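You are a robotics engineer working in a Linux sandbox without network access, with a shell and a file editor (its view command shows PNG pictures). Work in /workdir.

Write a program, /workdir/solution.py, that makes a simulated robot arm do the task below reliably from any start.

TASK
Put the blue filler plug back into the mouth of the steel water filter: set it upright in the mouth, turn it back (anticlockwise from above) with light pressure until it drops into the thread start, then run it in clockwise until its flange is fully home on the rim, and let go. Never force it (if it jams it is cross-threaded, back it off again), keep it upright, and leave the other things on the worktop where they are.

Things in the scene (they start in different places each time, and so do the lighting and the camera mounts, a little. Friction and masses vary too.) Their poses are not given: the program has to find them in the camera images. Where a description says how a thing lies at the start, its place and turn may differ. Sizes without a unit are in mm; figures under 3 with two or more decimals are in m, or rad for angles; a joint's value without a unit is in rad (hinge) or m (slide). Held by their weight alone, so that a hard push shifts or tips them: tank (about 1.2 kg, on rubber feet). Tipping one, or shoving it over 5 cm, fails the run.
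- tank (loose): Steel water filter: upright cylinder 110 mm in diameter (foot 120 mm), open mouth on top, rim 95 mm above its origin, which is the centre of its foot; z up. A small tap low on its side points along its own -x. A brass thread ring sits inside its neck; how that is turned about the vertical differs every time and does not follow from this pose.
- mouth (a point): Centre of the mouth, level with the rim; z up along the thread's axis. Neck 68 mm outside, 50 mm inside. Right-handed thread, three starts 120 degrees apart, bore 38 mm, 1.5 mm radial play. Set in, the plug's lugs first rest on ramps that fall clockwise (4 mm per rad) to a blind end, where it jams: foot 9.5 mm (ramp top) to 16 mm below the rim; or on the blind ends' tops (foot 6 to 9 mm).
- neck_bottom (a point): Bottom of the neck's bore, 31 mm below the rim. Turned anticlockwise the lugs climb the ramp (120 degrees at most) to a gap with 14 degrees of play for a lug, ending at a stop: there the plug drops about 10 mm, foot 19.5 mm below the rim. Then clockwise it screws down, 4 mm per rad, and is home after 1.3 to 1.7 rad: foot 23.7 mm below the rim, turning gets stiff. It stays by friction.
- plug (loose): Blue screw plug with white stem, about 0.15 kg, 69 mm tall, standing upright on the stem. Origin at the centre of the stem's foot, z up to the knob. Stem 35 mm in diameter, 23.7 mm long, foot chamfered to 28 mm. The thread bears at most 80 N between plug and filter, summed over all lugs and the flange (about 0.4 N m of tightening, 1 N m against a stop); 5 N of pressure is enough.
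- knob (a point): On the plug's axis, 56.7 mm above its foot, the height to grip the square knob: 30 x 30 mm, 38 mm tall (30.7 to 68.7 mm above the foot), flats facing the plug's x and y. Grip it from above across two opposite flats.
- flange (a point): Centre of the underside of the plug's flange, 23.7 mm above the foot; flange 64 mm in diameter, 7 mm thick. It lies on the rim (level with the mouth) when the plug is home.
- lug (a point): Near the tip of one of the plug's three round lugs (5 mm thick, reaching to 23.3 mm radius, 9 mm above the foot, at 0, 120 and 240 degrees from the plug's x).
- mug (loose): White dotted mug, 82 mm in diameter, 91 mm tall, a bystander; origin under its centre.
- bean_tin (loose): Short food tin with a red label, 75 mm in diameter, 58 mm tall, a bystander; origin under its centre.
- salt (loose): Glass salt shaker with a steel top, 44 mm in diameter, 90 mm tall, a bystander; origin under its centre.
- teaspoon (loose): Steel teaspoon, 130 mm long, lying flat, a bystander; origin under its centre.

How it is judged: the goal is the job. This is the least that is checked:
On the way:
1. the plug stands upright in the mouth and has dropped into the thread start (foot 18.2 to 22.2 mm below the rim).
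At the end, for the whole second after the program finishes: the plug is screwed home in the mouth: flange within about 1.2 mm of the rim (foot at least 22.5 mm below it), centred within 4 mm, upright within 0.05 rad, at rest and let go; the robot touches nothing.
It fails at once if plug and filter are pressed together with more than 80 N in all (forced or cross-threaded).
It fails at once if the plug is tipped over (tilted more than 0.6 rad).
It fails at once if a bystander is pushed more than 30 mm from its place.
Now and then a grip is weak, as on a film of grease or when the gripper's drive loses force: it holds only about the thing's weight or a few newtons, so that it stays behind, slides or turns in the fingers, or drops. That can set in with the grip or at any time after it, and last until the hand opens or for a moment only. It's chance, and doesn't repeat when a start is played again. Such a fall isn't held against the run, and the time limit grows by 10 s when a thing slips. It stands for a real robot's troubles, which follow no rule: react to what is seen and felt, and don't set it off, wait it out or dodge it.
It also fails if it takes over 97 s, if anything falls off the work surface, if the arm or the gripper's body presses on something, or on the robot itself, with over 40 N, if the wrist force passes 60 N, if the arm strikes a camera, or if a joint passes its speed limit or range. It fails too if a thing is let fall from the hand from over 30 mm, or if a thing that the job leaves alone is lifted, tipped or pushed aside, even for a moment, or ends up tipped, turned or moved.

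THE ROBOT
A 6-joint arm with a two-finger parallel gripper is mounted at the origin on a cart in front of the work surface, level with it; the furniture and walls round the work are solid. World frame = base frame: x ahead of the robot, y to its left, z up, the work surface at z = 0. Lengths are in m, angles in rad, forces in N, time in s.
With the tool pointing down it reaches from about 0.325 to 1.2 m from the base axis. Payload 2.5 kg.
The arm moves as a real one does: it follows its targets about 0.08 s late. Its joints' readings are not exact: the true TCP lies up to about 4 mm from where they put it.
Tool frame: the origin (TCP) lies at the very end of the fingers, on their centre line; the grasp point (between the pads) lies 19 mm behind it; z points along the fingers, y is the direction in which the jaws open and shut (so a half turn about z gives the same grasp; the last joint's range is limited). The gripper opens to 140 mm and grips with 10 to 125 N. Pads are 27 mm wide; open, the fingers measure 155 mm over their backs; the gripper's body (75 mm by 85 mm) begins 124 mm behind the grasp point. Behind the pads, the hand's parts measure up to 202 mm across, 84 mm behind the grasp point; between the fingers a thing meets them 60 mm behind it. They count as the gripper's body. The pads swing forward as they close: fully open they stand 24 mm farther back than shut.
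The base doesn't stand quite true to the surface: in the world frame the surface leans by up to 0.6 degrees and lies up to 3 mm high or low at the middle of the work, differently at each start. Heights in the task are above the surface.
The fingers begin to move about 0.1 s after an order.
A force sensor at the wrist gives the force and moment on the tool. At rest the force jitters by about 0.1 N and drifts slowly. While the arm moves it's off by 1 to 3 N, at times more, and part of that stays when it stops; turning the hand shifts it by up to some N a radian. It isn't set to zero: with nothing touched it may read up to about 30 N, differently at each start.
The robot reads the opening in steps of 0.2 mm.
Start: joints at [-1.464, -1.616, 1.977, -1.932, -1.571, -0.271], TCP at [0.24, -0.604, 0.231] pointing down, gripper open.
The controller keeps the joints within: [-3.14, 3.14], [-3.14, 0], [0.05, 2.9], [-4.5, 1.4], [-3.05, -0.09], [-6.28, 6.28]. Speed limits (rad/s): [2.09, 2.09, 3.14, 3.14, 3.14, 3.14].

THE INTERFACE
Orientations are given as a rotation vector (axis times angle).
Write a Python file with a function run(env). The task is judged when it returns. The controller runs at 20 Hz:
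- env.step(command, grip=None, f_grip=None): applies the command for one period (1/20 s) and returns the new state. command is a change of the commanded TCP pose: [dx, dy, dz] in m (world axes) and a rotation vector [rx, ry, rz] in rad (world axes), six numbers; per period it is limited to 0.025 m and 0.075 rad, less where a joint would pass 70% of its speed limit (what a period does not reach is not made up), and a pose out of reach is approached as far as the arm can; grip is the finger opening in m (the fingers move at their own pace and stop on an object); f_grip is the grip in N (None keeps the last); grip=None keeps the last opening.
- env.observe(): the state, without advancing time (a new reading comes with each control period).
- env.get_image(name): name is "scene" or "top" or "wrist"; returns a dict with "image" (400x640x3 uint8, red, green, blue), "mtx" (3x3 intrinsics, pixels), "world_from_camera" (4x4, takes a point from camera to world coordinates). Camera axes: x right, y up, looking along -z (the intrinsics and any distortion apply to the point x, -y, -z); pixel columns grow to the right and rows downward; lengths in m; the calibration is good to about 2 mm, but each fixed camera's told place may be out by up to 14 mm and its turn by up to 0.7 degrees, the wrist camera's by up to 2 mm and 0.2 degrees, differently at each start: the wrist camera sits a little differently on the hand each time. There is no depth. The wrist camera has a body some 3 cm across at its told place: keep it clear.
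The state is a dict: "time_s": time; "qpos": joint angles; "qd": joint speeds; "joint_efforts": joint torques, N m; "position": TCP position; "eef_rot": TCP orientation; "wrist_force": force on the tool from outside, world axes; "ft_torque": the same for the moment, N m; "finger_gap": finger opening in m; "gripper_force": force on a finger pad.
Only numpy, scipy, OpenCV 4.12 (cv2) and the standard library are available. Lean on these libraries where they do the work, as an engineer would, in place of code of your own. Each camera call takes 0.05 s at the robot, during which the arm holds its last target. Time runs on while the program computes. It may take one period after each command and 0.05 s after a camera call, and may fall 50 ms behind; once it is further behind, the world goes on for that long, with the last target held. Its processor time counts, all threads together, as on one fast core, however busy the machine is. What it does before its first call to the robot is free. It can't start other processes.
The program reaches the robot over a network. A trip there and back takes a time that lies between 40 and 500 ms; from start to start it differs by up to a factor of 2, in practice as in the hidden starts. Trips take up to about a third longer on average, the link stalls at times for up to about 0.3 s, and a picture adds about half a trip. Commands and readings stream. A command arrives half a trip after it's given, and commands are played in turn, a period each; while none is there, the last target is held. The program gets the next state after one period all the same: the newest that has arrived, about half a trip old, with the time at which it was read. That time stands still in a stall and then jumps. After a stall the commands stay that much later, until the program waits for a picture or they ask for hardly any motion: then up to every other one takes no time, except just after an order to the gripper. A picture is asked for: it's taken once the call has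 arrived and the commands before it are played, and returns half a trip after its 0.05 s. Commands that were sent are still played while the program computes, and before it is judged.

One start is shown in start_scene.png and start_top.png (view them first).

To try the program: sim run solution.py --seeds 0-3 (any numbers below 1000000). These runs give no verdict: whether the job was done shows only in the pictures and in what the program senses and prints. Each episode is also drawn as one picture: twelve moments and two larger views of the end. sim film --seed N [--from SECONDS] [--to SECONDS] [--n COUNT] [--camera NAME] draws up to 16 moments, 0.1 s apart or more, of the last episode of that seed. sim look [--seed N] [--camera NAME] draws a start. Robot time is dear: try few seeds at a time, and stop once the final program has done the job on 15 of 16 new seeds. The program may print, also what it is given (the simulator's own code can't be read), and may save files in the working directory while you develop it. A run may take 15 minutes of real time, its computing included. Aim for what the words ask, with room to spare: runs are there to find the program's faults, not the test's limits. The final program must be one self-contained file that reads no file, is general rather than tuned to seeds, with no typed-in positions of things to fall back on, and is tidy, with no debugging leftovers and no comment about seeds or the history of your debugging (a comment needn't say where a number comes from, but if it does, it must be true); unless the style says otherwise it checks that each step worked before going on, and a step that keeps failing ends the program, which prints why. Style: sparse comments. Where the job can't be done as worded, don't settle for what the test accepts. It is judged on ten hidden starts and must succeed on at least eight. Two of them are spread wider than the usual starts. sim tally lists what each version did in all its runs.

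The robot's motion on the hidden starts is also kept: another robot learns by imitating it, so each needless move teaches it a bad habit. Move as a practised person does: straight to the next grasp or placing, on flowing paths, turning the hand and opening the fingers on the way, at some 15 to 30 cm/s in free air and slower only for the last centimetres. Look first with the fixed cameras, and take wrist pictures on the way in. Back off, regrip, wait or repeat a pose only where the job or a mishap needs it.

View /workdir/start_scene.png

View /workdir/start_top.png

```bash
cd /workdir; ls -la; sim --help; sim run --help; sim look --help; sim film --help; nproc; python3 -c "import cv2,scipy,numpy;print(cv2.__version__,scipy.__version__,numpy.__version__)"; pip list 2>/dev/null
```

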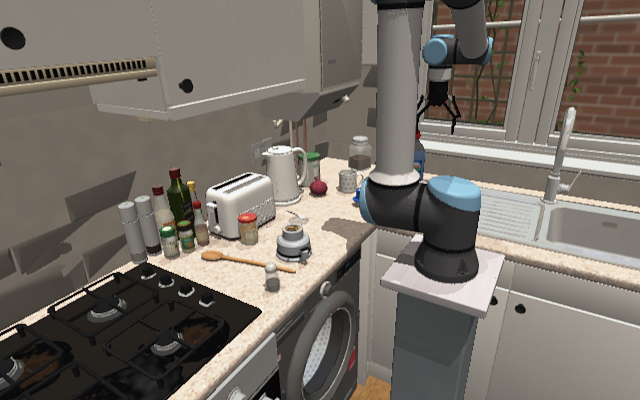

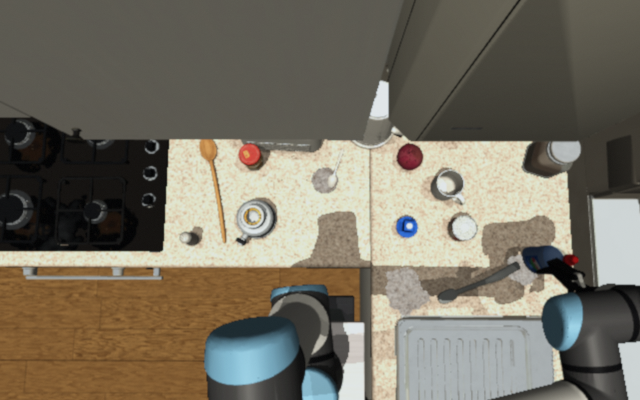

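```text
total 680
drwxr-xr-x  3 agent agent   4096 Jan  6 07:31 .
drwxr-xr-x 23 root  root    4096 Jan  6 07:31 ..
drwxr-xr-x  2 agent agent   4096 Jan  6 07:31 pics
-rw-r--r--  1 agent agent 363685 Jan  1  1970 start_scene.png
-rw-r--r--  1 agent agent 316441 Jan  1  1970 start_top.png
usage: sim [-h] {run,look,film,tally} ...

positional arguments:
  {run,look,film,tally}

options:
  -h, --help            show this help message and exit
usage: sim run [-h] [--seeds SEEDS] [--film] program

positional arguments:
  program

options:
  -h, --help     show this help message and exit
  --seeds SEEDS
  --film
usage: sim look [-h] [--seed SEED] [--camera CAMERA]

options:
  -h, --help       show this help message and exit
  --seed SEED
  --camera CAMERA
usage: sim film [-h] [--seed SEED] [--from START] [--to STOP] [--n N]
                [--camera CAMERA]

options:
  -h, --help       show this help message and exit
  --seed SEED
  --from START
  --to STOP
  --n N
  --camera CAMERA
4
4.12.0 1.16.1 2.3.5
```

```bash
cd /workdir; for s in 0 1 2 3 4 5; do sim look --seed $s --camera top; done; sim look --seed 0 --camera wrist; sim look --seed 0; ls -la pics; sim tally
```

```text
picture: /workdir/pics/look_1.png
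picture: /workdir/pics/look_2.png
picture: /workdir/pics/look_3.png
picture: /workdir/pics/look_4.png
picture: /workdir/pics/look_5.png
picture: /workdir/pics/look_6.png
picture: /workdir/pics/look_7.png
picture: /workdir/pics/look_8.png
total 2636
drwxr-xr-x 2 agent agent   4096 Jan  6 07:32 .
drwxr-xr-x 3 agent agent   4096 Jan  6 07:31 ..
-rw-r--r-- 1 agent agent 316071 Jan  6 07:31 look_1.png
-rw-r--r-- 1 agent agent 319177 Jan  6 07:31 look_2.png
-rw-r--r-- 1 agent agent 323792 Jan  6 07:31 look_3.png
-rw-r--r-- 1 agent agent 318443 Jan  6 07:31 look_4.png
-rw-r--r-- 1 agent agent 312750 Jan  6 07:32 look_5.png
-rw-r--r-- 1 agent agent 312431 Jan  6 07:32 look_6.png
-rw-r--r-- 1 agent agent 424069 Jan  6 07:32 look_7.png
-rw-r--r-- 1 agent agent 344718 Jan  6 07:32 look_8.png
no runs yet
```

```bash
cd /workdir; python3 -c "
import cv2,numpy as np
I=[cv2.imread(f'pics/look_{i}.png') for i in range(1,9)]
print([i.shape for i in I])
cv2.imwrite('m.png',np.vstack([np.hstack(I[i:i+2]) for i in range(0,8,2)]))"
```

View /workdir/m.png

```text
[(400, 640, 3), (400, 640, 3), (400, 640, 3), (400, 640, 3), (400, 640, 3), (400, 640, 3), (400, 640, 3), (400, 640, 3)]
```

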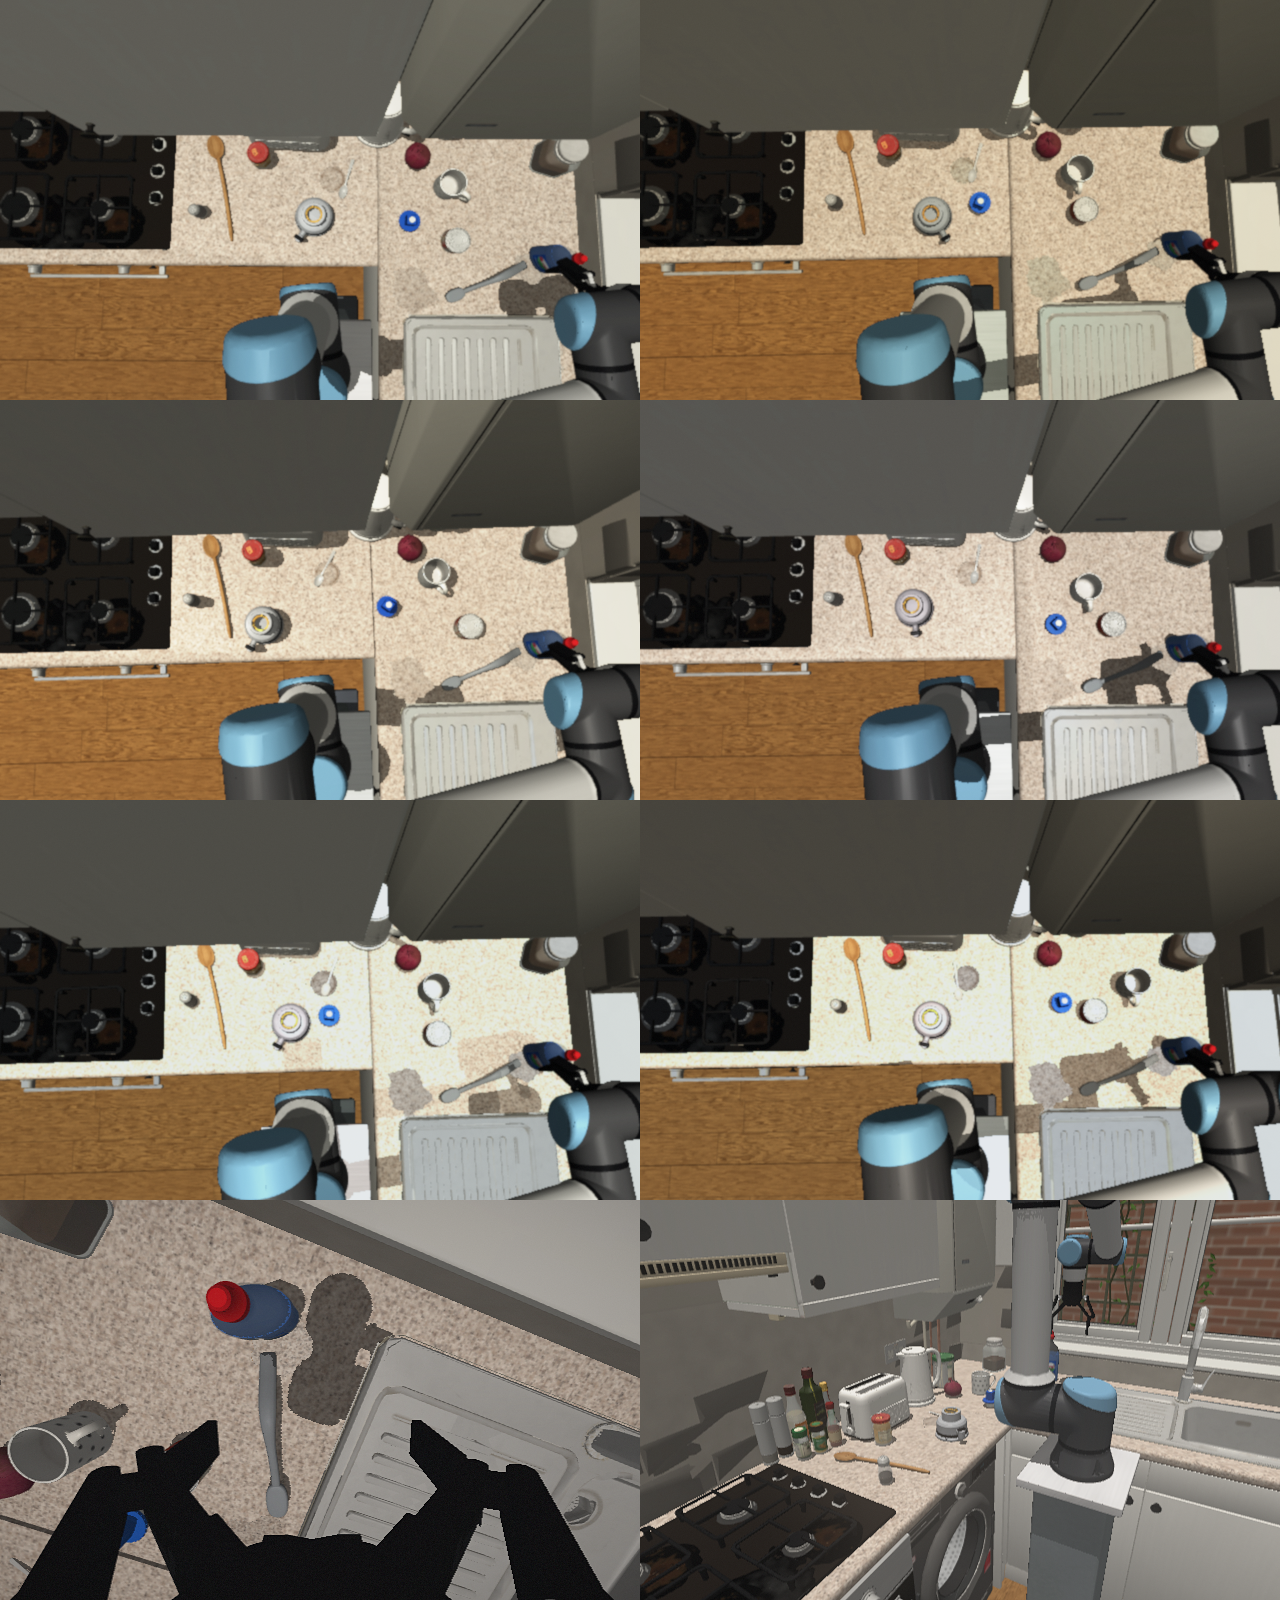

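```bash
cd /workdir; mkdir -p d; cat > probe.py <<'E'
import numpy as np, pickle, time
def run(env):
    np.set_printoptions(precision=4,suppress=True)
    s=env.observe(); print(s)
    D={}
    for n in ('top','scene','wrist'):
        D[n]=env.get_image(n); print(n,{k:v for k,v in D[n].items() if k!='image'}, env.observe()['time_s'])
    D['s']=s
    for i in range(12):
        s=env.step([0,0,0.005 if i<4 else 0,0,0,0]); print(s['time_s'],s['position'],s['wrist_force'],s['ft_torque'])
    pickle.dump(D,open('d/probe.pkl','wb'))
E
sim run probe.py --seeds 0; ls d pics
```

```text
seed 0: ran (2.57 s)
  peaks (forces smoothed over 0.04 s; joint_speed as a share of its limit): {'wrist_N': 1.58, 'joint_speed': 0.06}
  printed:
    {'time_s': 0.0, 'qpos': array([-1.464 , -1.6163,  1.9774, -1.9319, -1.5708, -0.2711]), 'qd': array([ 0.0013, -0.001 , -0.0035, -0.0013, -0.0033, -0.0001]), 'joint_efforts': array([ -0.1913, -39.7856, -44.7349,  -4.2693,  -0.0033,   0.0024]), 'position': array([ 0.2397, -0.6042,  0.2312]), 'eef_rot': array([-2.5991,  1.7647,  0.    ]), 'wrist_force': array([  3.3394,   6.4529, -10.8108]), 'ft_torque': array([ 0.2097, -0.0108,  0.0588]), 'gripper_force': 0.0, 'finger_gap': 0.139958}
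    top {'mtx': array([[452.4339,   0.    , 323.925 ],
           [  0.    , 452.4339, 204.9904],
           [  0.    ,   0.    ,   1.    ]]), 'world_from_camera': array([[-0.003 ,  0.9918, -0.1274,  0.3258],
           [-1.    , -0.0036, -0.0038, -0.0207],
           [-0.0042,  0.1274,  0.9918,  1.3936],
           [ 0.    ,  0.    ,  0.    ,  1.    ]])} 0.1417
    scene {'mtx': array([[389.9139,   0.    , 318.6217],
           [  0.    , 389.9139, 207.0567],
           [  0.    ,   0.    ,   1.    ]]), 'world_from_camera': array([[-0.8635,  0.1943, -0.4654, -0.2146],
           [-0.5037, -0.3789,  0.7764,  1.057 ],
           [-0.0254,  0.9048,  0.4251,  0.683 ],
           [ 0.    ,  0.    ,  0.    ,  1.    ]])} 0.375
    wrist {'mtx': array([[286.9648,   0.    , 316.3237],
           [  0.    , 286.9648, 199.4926],
           [  0.    ,   0.    ,   1.    ]]), 'world_from_camera': array([[-0.9294,  0.361 ,  0.0774,  0.2629],
           [-0.3692, -0.9085, -0.196 , -0.6695],
           [-0.0004, -0.2107,  0.9775,  0.4552],
           [ 0.    ,  0.    ,  0.    ,  1.    ]])} 0.55
    0.5917 [ 0.2398 -0.6042  0.2312] [  3.2098   6.6567 -10.9096] [ 0.2134 -0.0049  0.0552]
    0.65 [ 0.2398 -0.6042  0.2312] [  3.3019   6.4969 -10.7317] [ 0.2057 -0.0065  0.0637]
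    0.7 [ 0.2397 -0.604   0.2318] [  2.7154   6.4488 -13.0193] [ 0.2106 -0.0036  0.0586]
    0.7167 [ 0.2397 -0.6039  0.2325] [  2.6806   6.2271 -12.8999] [ 0.2342 -0.0031  0.0542]
    0.8 [ 0.2397 -0.6039  0.2396] [  2.7127   6.7625 -11.5131] [ 0.2109 -0.0119  0.0641]
    0.8417 [ 0.2397 -0.6042  0.2436] [ 3.2236  5.8442 -8.8353] [ 0.1869 -0.02    0.0552]
    0.8917 [ 0.2398 -0.6043  0.2473] [  2.9196   6.0702 -12.1016] [0.2472 0.006  0.0569]
    0.95 [ 0.2398 -0.6044  0.2507] [ 3.0353  5.7817 -9.6848] [ 0.1961 -0.0096  0.0529]
    0.9917 [ 0.2398 -0.6045  0.2514] [  3.3678   6.6019 -10.3959] [ 0.2087 -0.0092  0.0588]
    1.05 [ 0.2398 -0.6044  0.2515] [  3.2768   6.4584 -10.8805] [ 0.2109 -0.0091  0.0604]
    1.1 [ 0.2398 -0.6042  0.2513] [  3.3452   6.5295 -11.0486] [ 0.2152 -0.0141  0.0605]
    1.15 [ 0.2398 -0.6042  0.2513] [  3.4417   6.5406 -11.0312] [ 0.212 -0.009  0.052]
seed 0 drawn, picture: /workdir/pics/film_1_0.png
1 run
d:
probe.pkl

pics:
film_1_0.png
look_1.png
look_2.png
look_3.png
look_4.png
look_5.png
look_6.png
look_7.png
look_8.png
```

```bash
cd /workdir; cat > a.py <<'E'
import pickle,numpy as np,cv2
from scipy.spatial.transform import Rotation as R
np.set_printoptions(precision=4,suppress=True)
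D=pickle.load(open('d/probe.pkl','rb'))
s=D['s'];T=np.eye(4);T[:3,:3]=R.from_rotvec(s['eef_rot']).as_matrix();T[:3,3]=s['position']
print(T);print(np.linalg.inv(T)@D['wrist']['world_from_camera'])
def bp(c,u,v,z):
    K=c['mtx'];W=c['world_from_camera'];d=W[:3,:3]@np.array([(u-K[0,2])/K[0,0],-(v-K[1,2])/K[1,1],-1]);return W[:3,3]+d*(z-W[2,3])/d[2]
c=D['top']
for n,u,v,z in [('tank',314,214,.095),('plug',410,220,.03),('mug',453,185,.09),('tin',456,240,.058),('salt',195,210,.09),('bottle',580,258,.2),('onion',417,155,.04),('edge',300,264,0),('toaster',290,150,0),('jar',258,152,.09)]: print(n,bp(c,u,v,z))
cv2.imwrite('m.png',cv2.resize(c['image'][120:280,180:500,::-1],None,fx=4,fy=4,interpolation=cv2.INTER_CUBIC))
# cabinet lower edge
def ray(c,u,v):
    K=c['mtx'];W=c['world_from_camera'];d=W[:3,:3]@np.array([(u-K[0,2])/K[0,0],-(v-K[1,2])/K[1,1],-1]);return W[:3,3],d
cv2.imwrite('m2.png',cv2.resize(D['scene']['image'][:,:,::-1],None,fx=2,fy=2,interpolation=cv2.INTER_CUBIC))
E
python3 a.py
```

View /workdir/m.png

View /workdir/m2.png

View /workdir/pics/film_1_0.png

```text
[[ 0.3689 -0.9295 -0.      0.2397]
 [-0.9295 -0.3689  0.     -0.6042]
 [-0.     -0.     -1.      0.2312]
 [ 0.      0.      0.      1.    ]]
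[[ 0.0003  0.9775  0.2107  0.0692]
 [ 1.     -0.0004  0.0003  0.0026]
 [ 0.0004  0.2107 -0.9775 -0.224 ]
 [ 0.      0.      0.      1.    ]]
tank [0.4665 0.013  0.095 ]
plug [ 0.4543 -0.2756  0.03  ]
mug [ 0.5508 -0.3925  0.09  ]
tin [ 0.3921 -0.404   0.058 ]
salt [0.48   0.3588 0.09  ]
bottle [ 0.3371 -0.6851  0.2   ]
onion [ 0.6528 -0.3005  0.04  ]
edge [0.3234 0.0583 0.    ]
toaster [0.6802 0.0912 0.    ]
jar [0.6517 0.1784 0.09  ]
```

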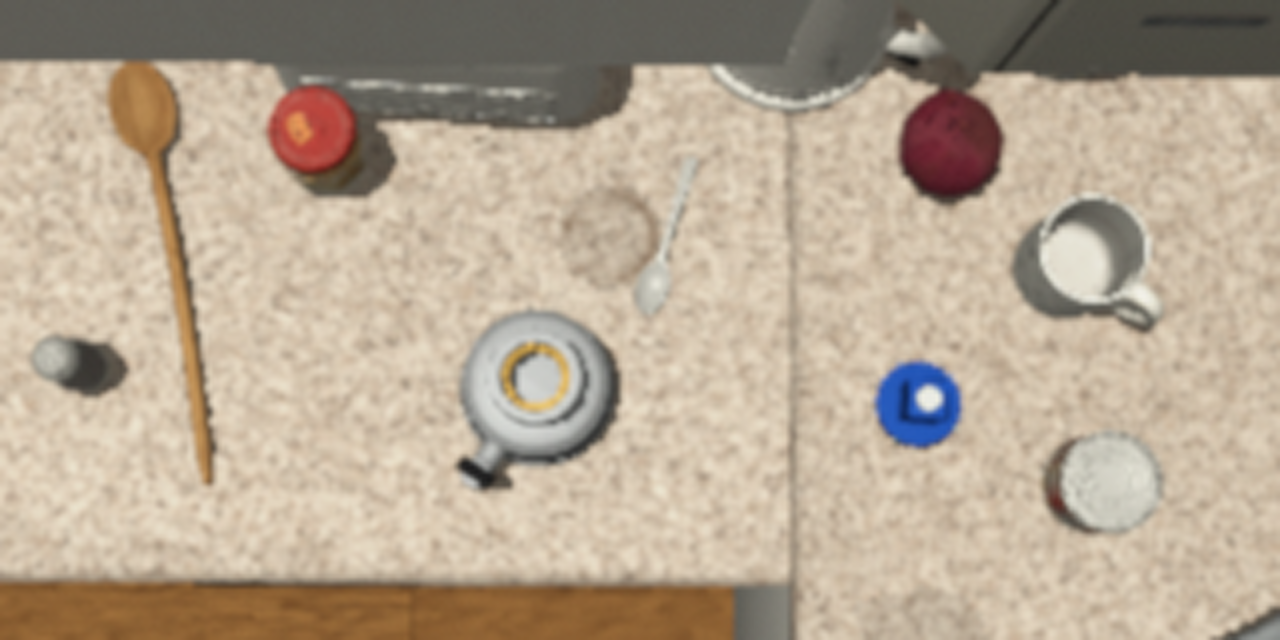

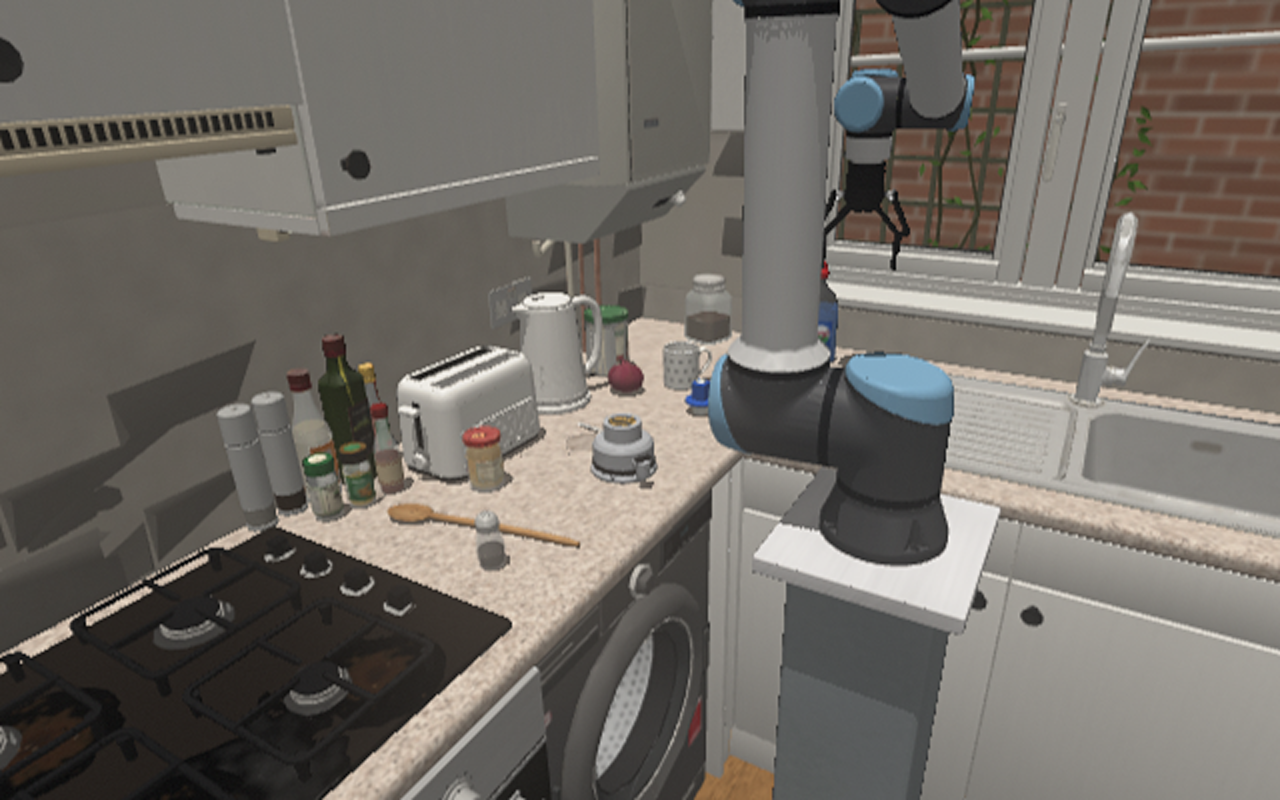

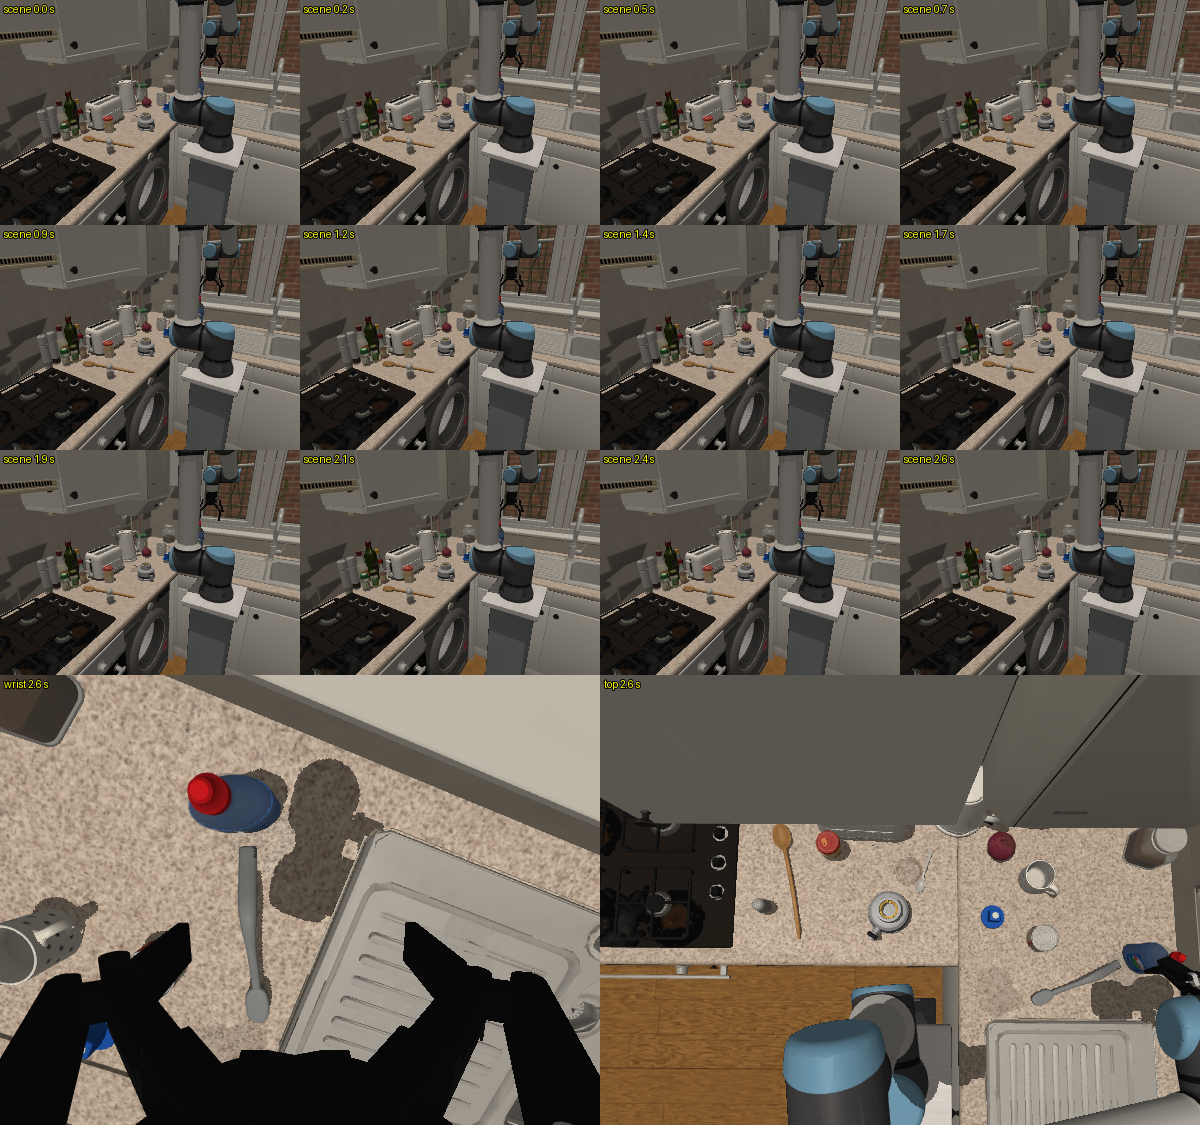

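```bash
cd /workdir; cat >> a.py <<'E'
o1,d1=ray(c,250,135);o2,d2=ray(c,380,136);n=np.cross(d1,d2)
for u,v in [(165,116),(299,89)]:
    o,d=ray(D['scene'],u,v);print('cab',o+d*((o1-o)@n)/(d@n))
o1,d1=ray(c,430,137);o2,d2=ray(c,560,138);n=np.cross(d1,d2)
for u,v in [(315,92),(354,82)]:
    o,d=ray(D['scene'],u,v);print('boiler',o+d*((o1-o)@n)/(d@n))
def tri(a,b):
    A=sum(np.eye(3)-np.outer(d,d)/(d@d) for o,d in (a,b));B=sum((np.eye(3)-np.outer(d,d)/(d@d))@o for o,d in (a,b));return np.linalg.solve(A,B)
print('bottle',tri(ray(c,581,258),ray(D['wrist'],224,98)))
E
python3 a.py | tail -5; mkdir -p tops; for s in $(seq 0 39); do p=$(sim look --seed $s --camera top | sed 's/picture: //'); mv $p tops/$s.png; done; python3 -c "
import cv2,numpy as np
I=[cv2.imread(f'tops/{i}.png')[110:290,170:530] for i in range(40)]
cv2.imwrite('m.png',np.vstack([np.hstack(I[i:i+5]) for i in range(0,40,5)]))"
```

View /workdir/m.png

```text
cab [0.591  0.4261 0.4901]
cab [ 0.5894 -0.1691  0.4708]
boiler [ 0.5947 -0.2902  0.4424]
boiler [ 0.5921 -0.6369  0.4368]
bottle [ 0.337  -0.6707  0.2309]
```

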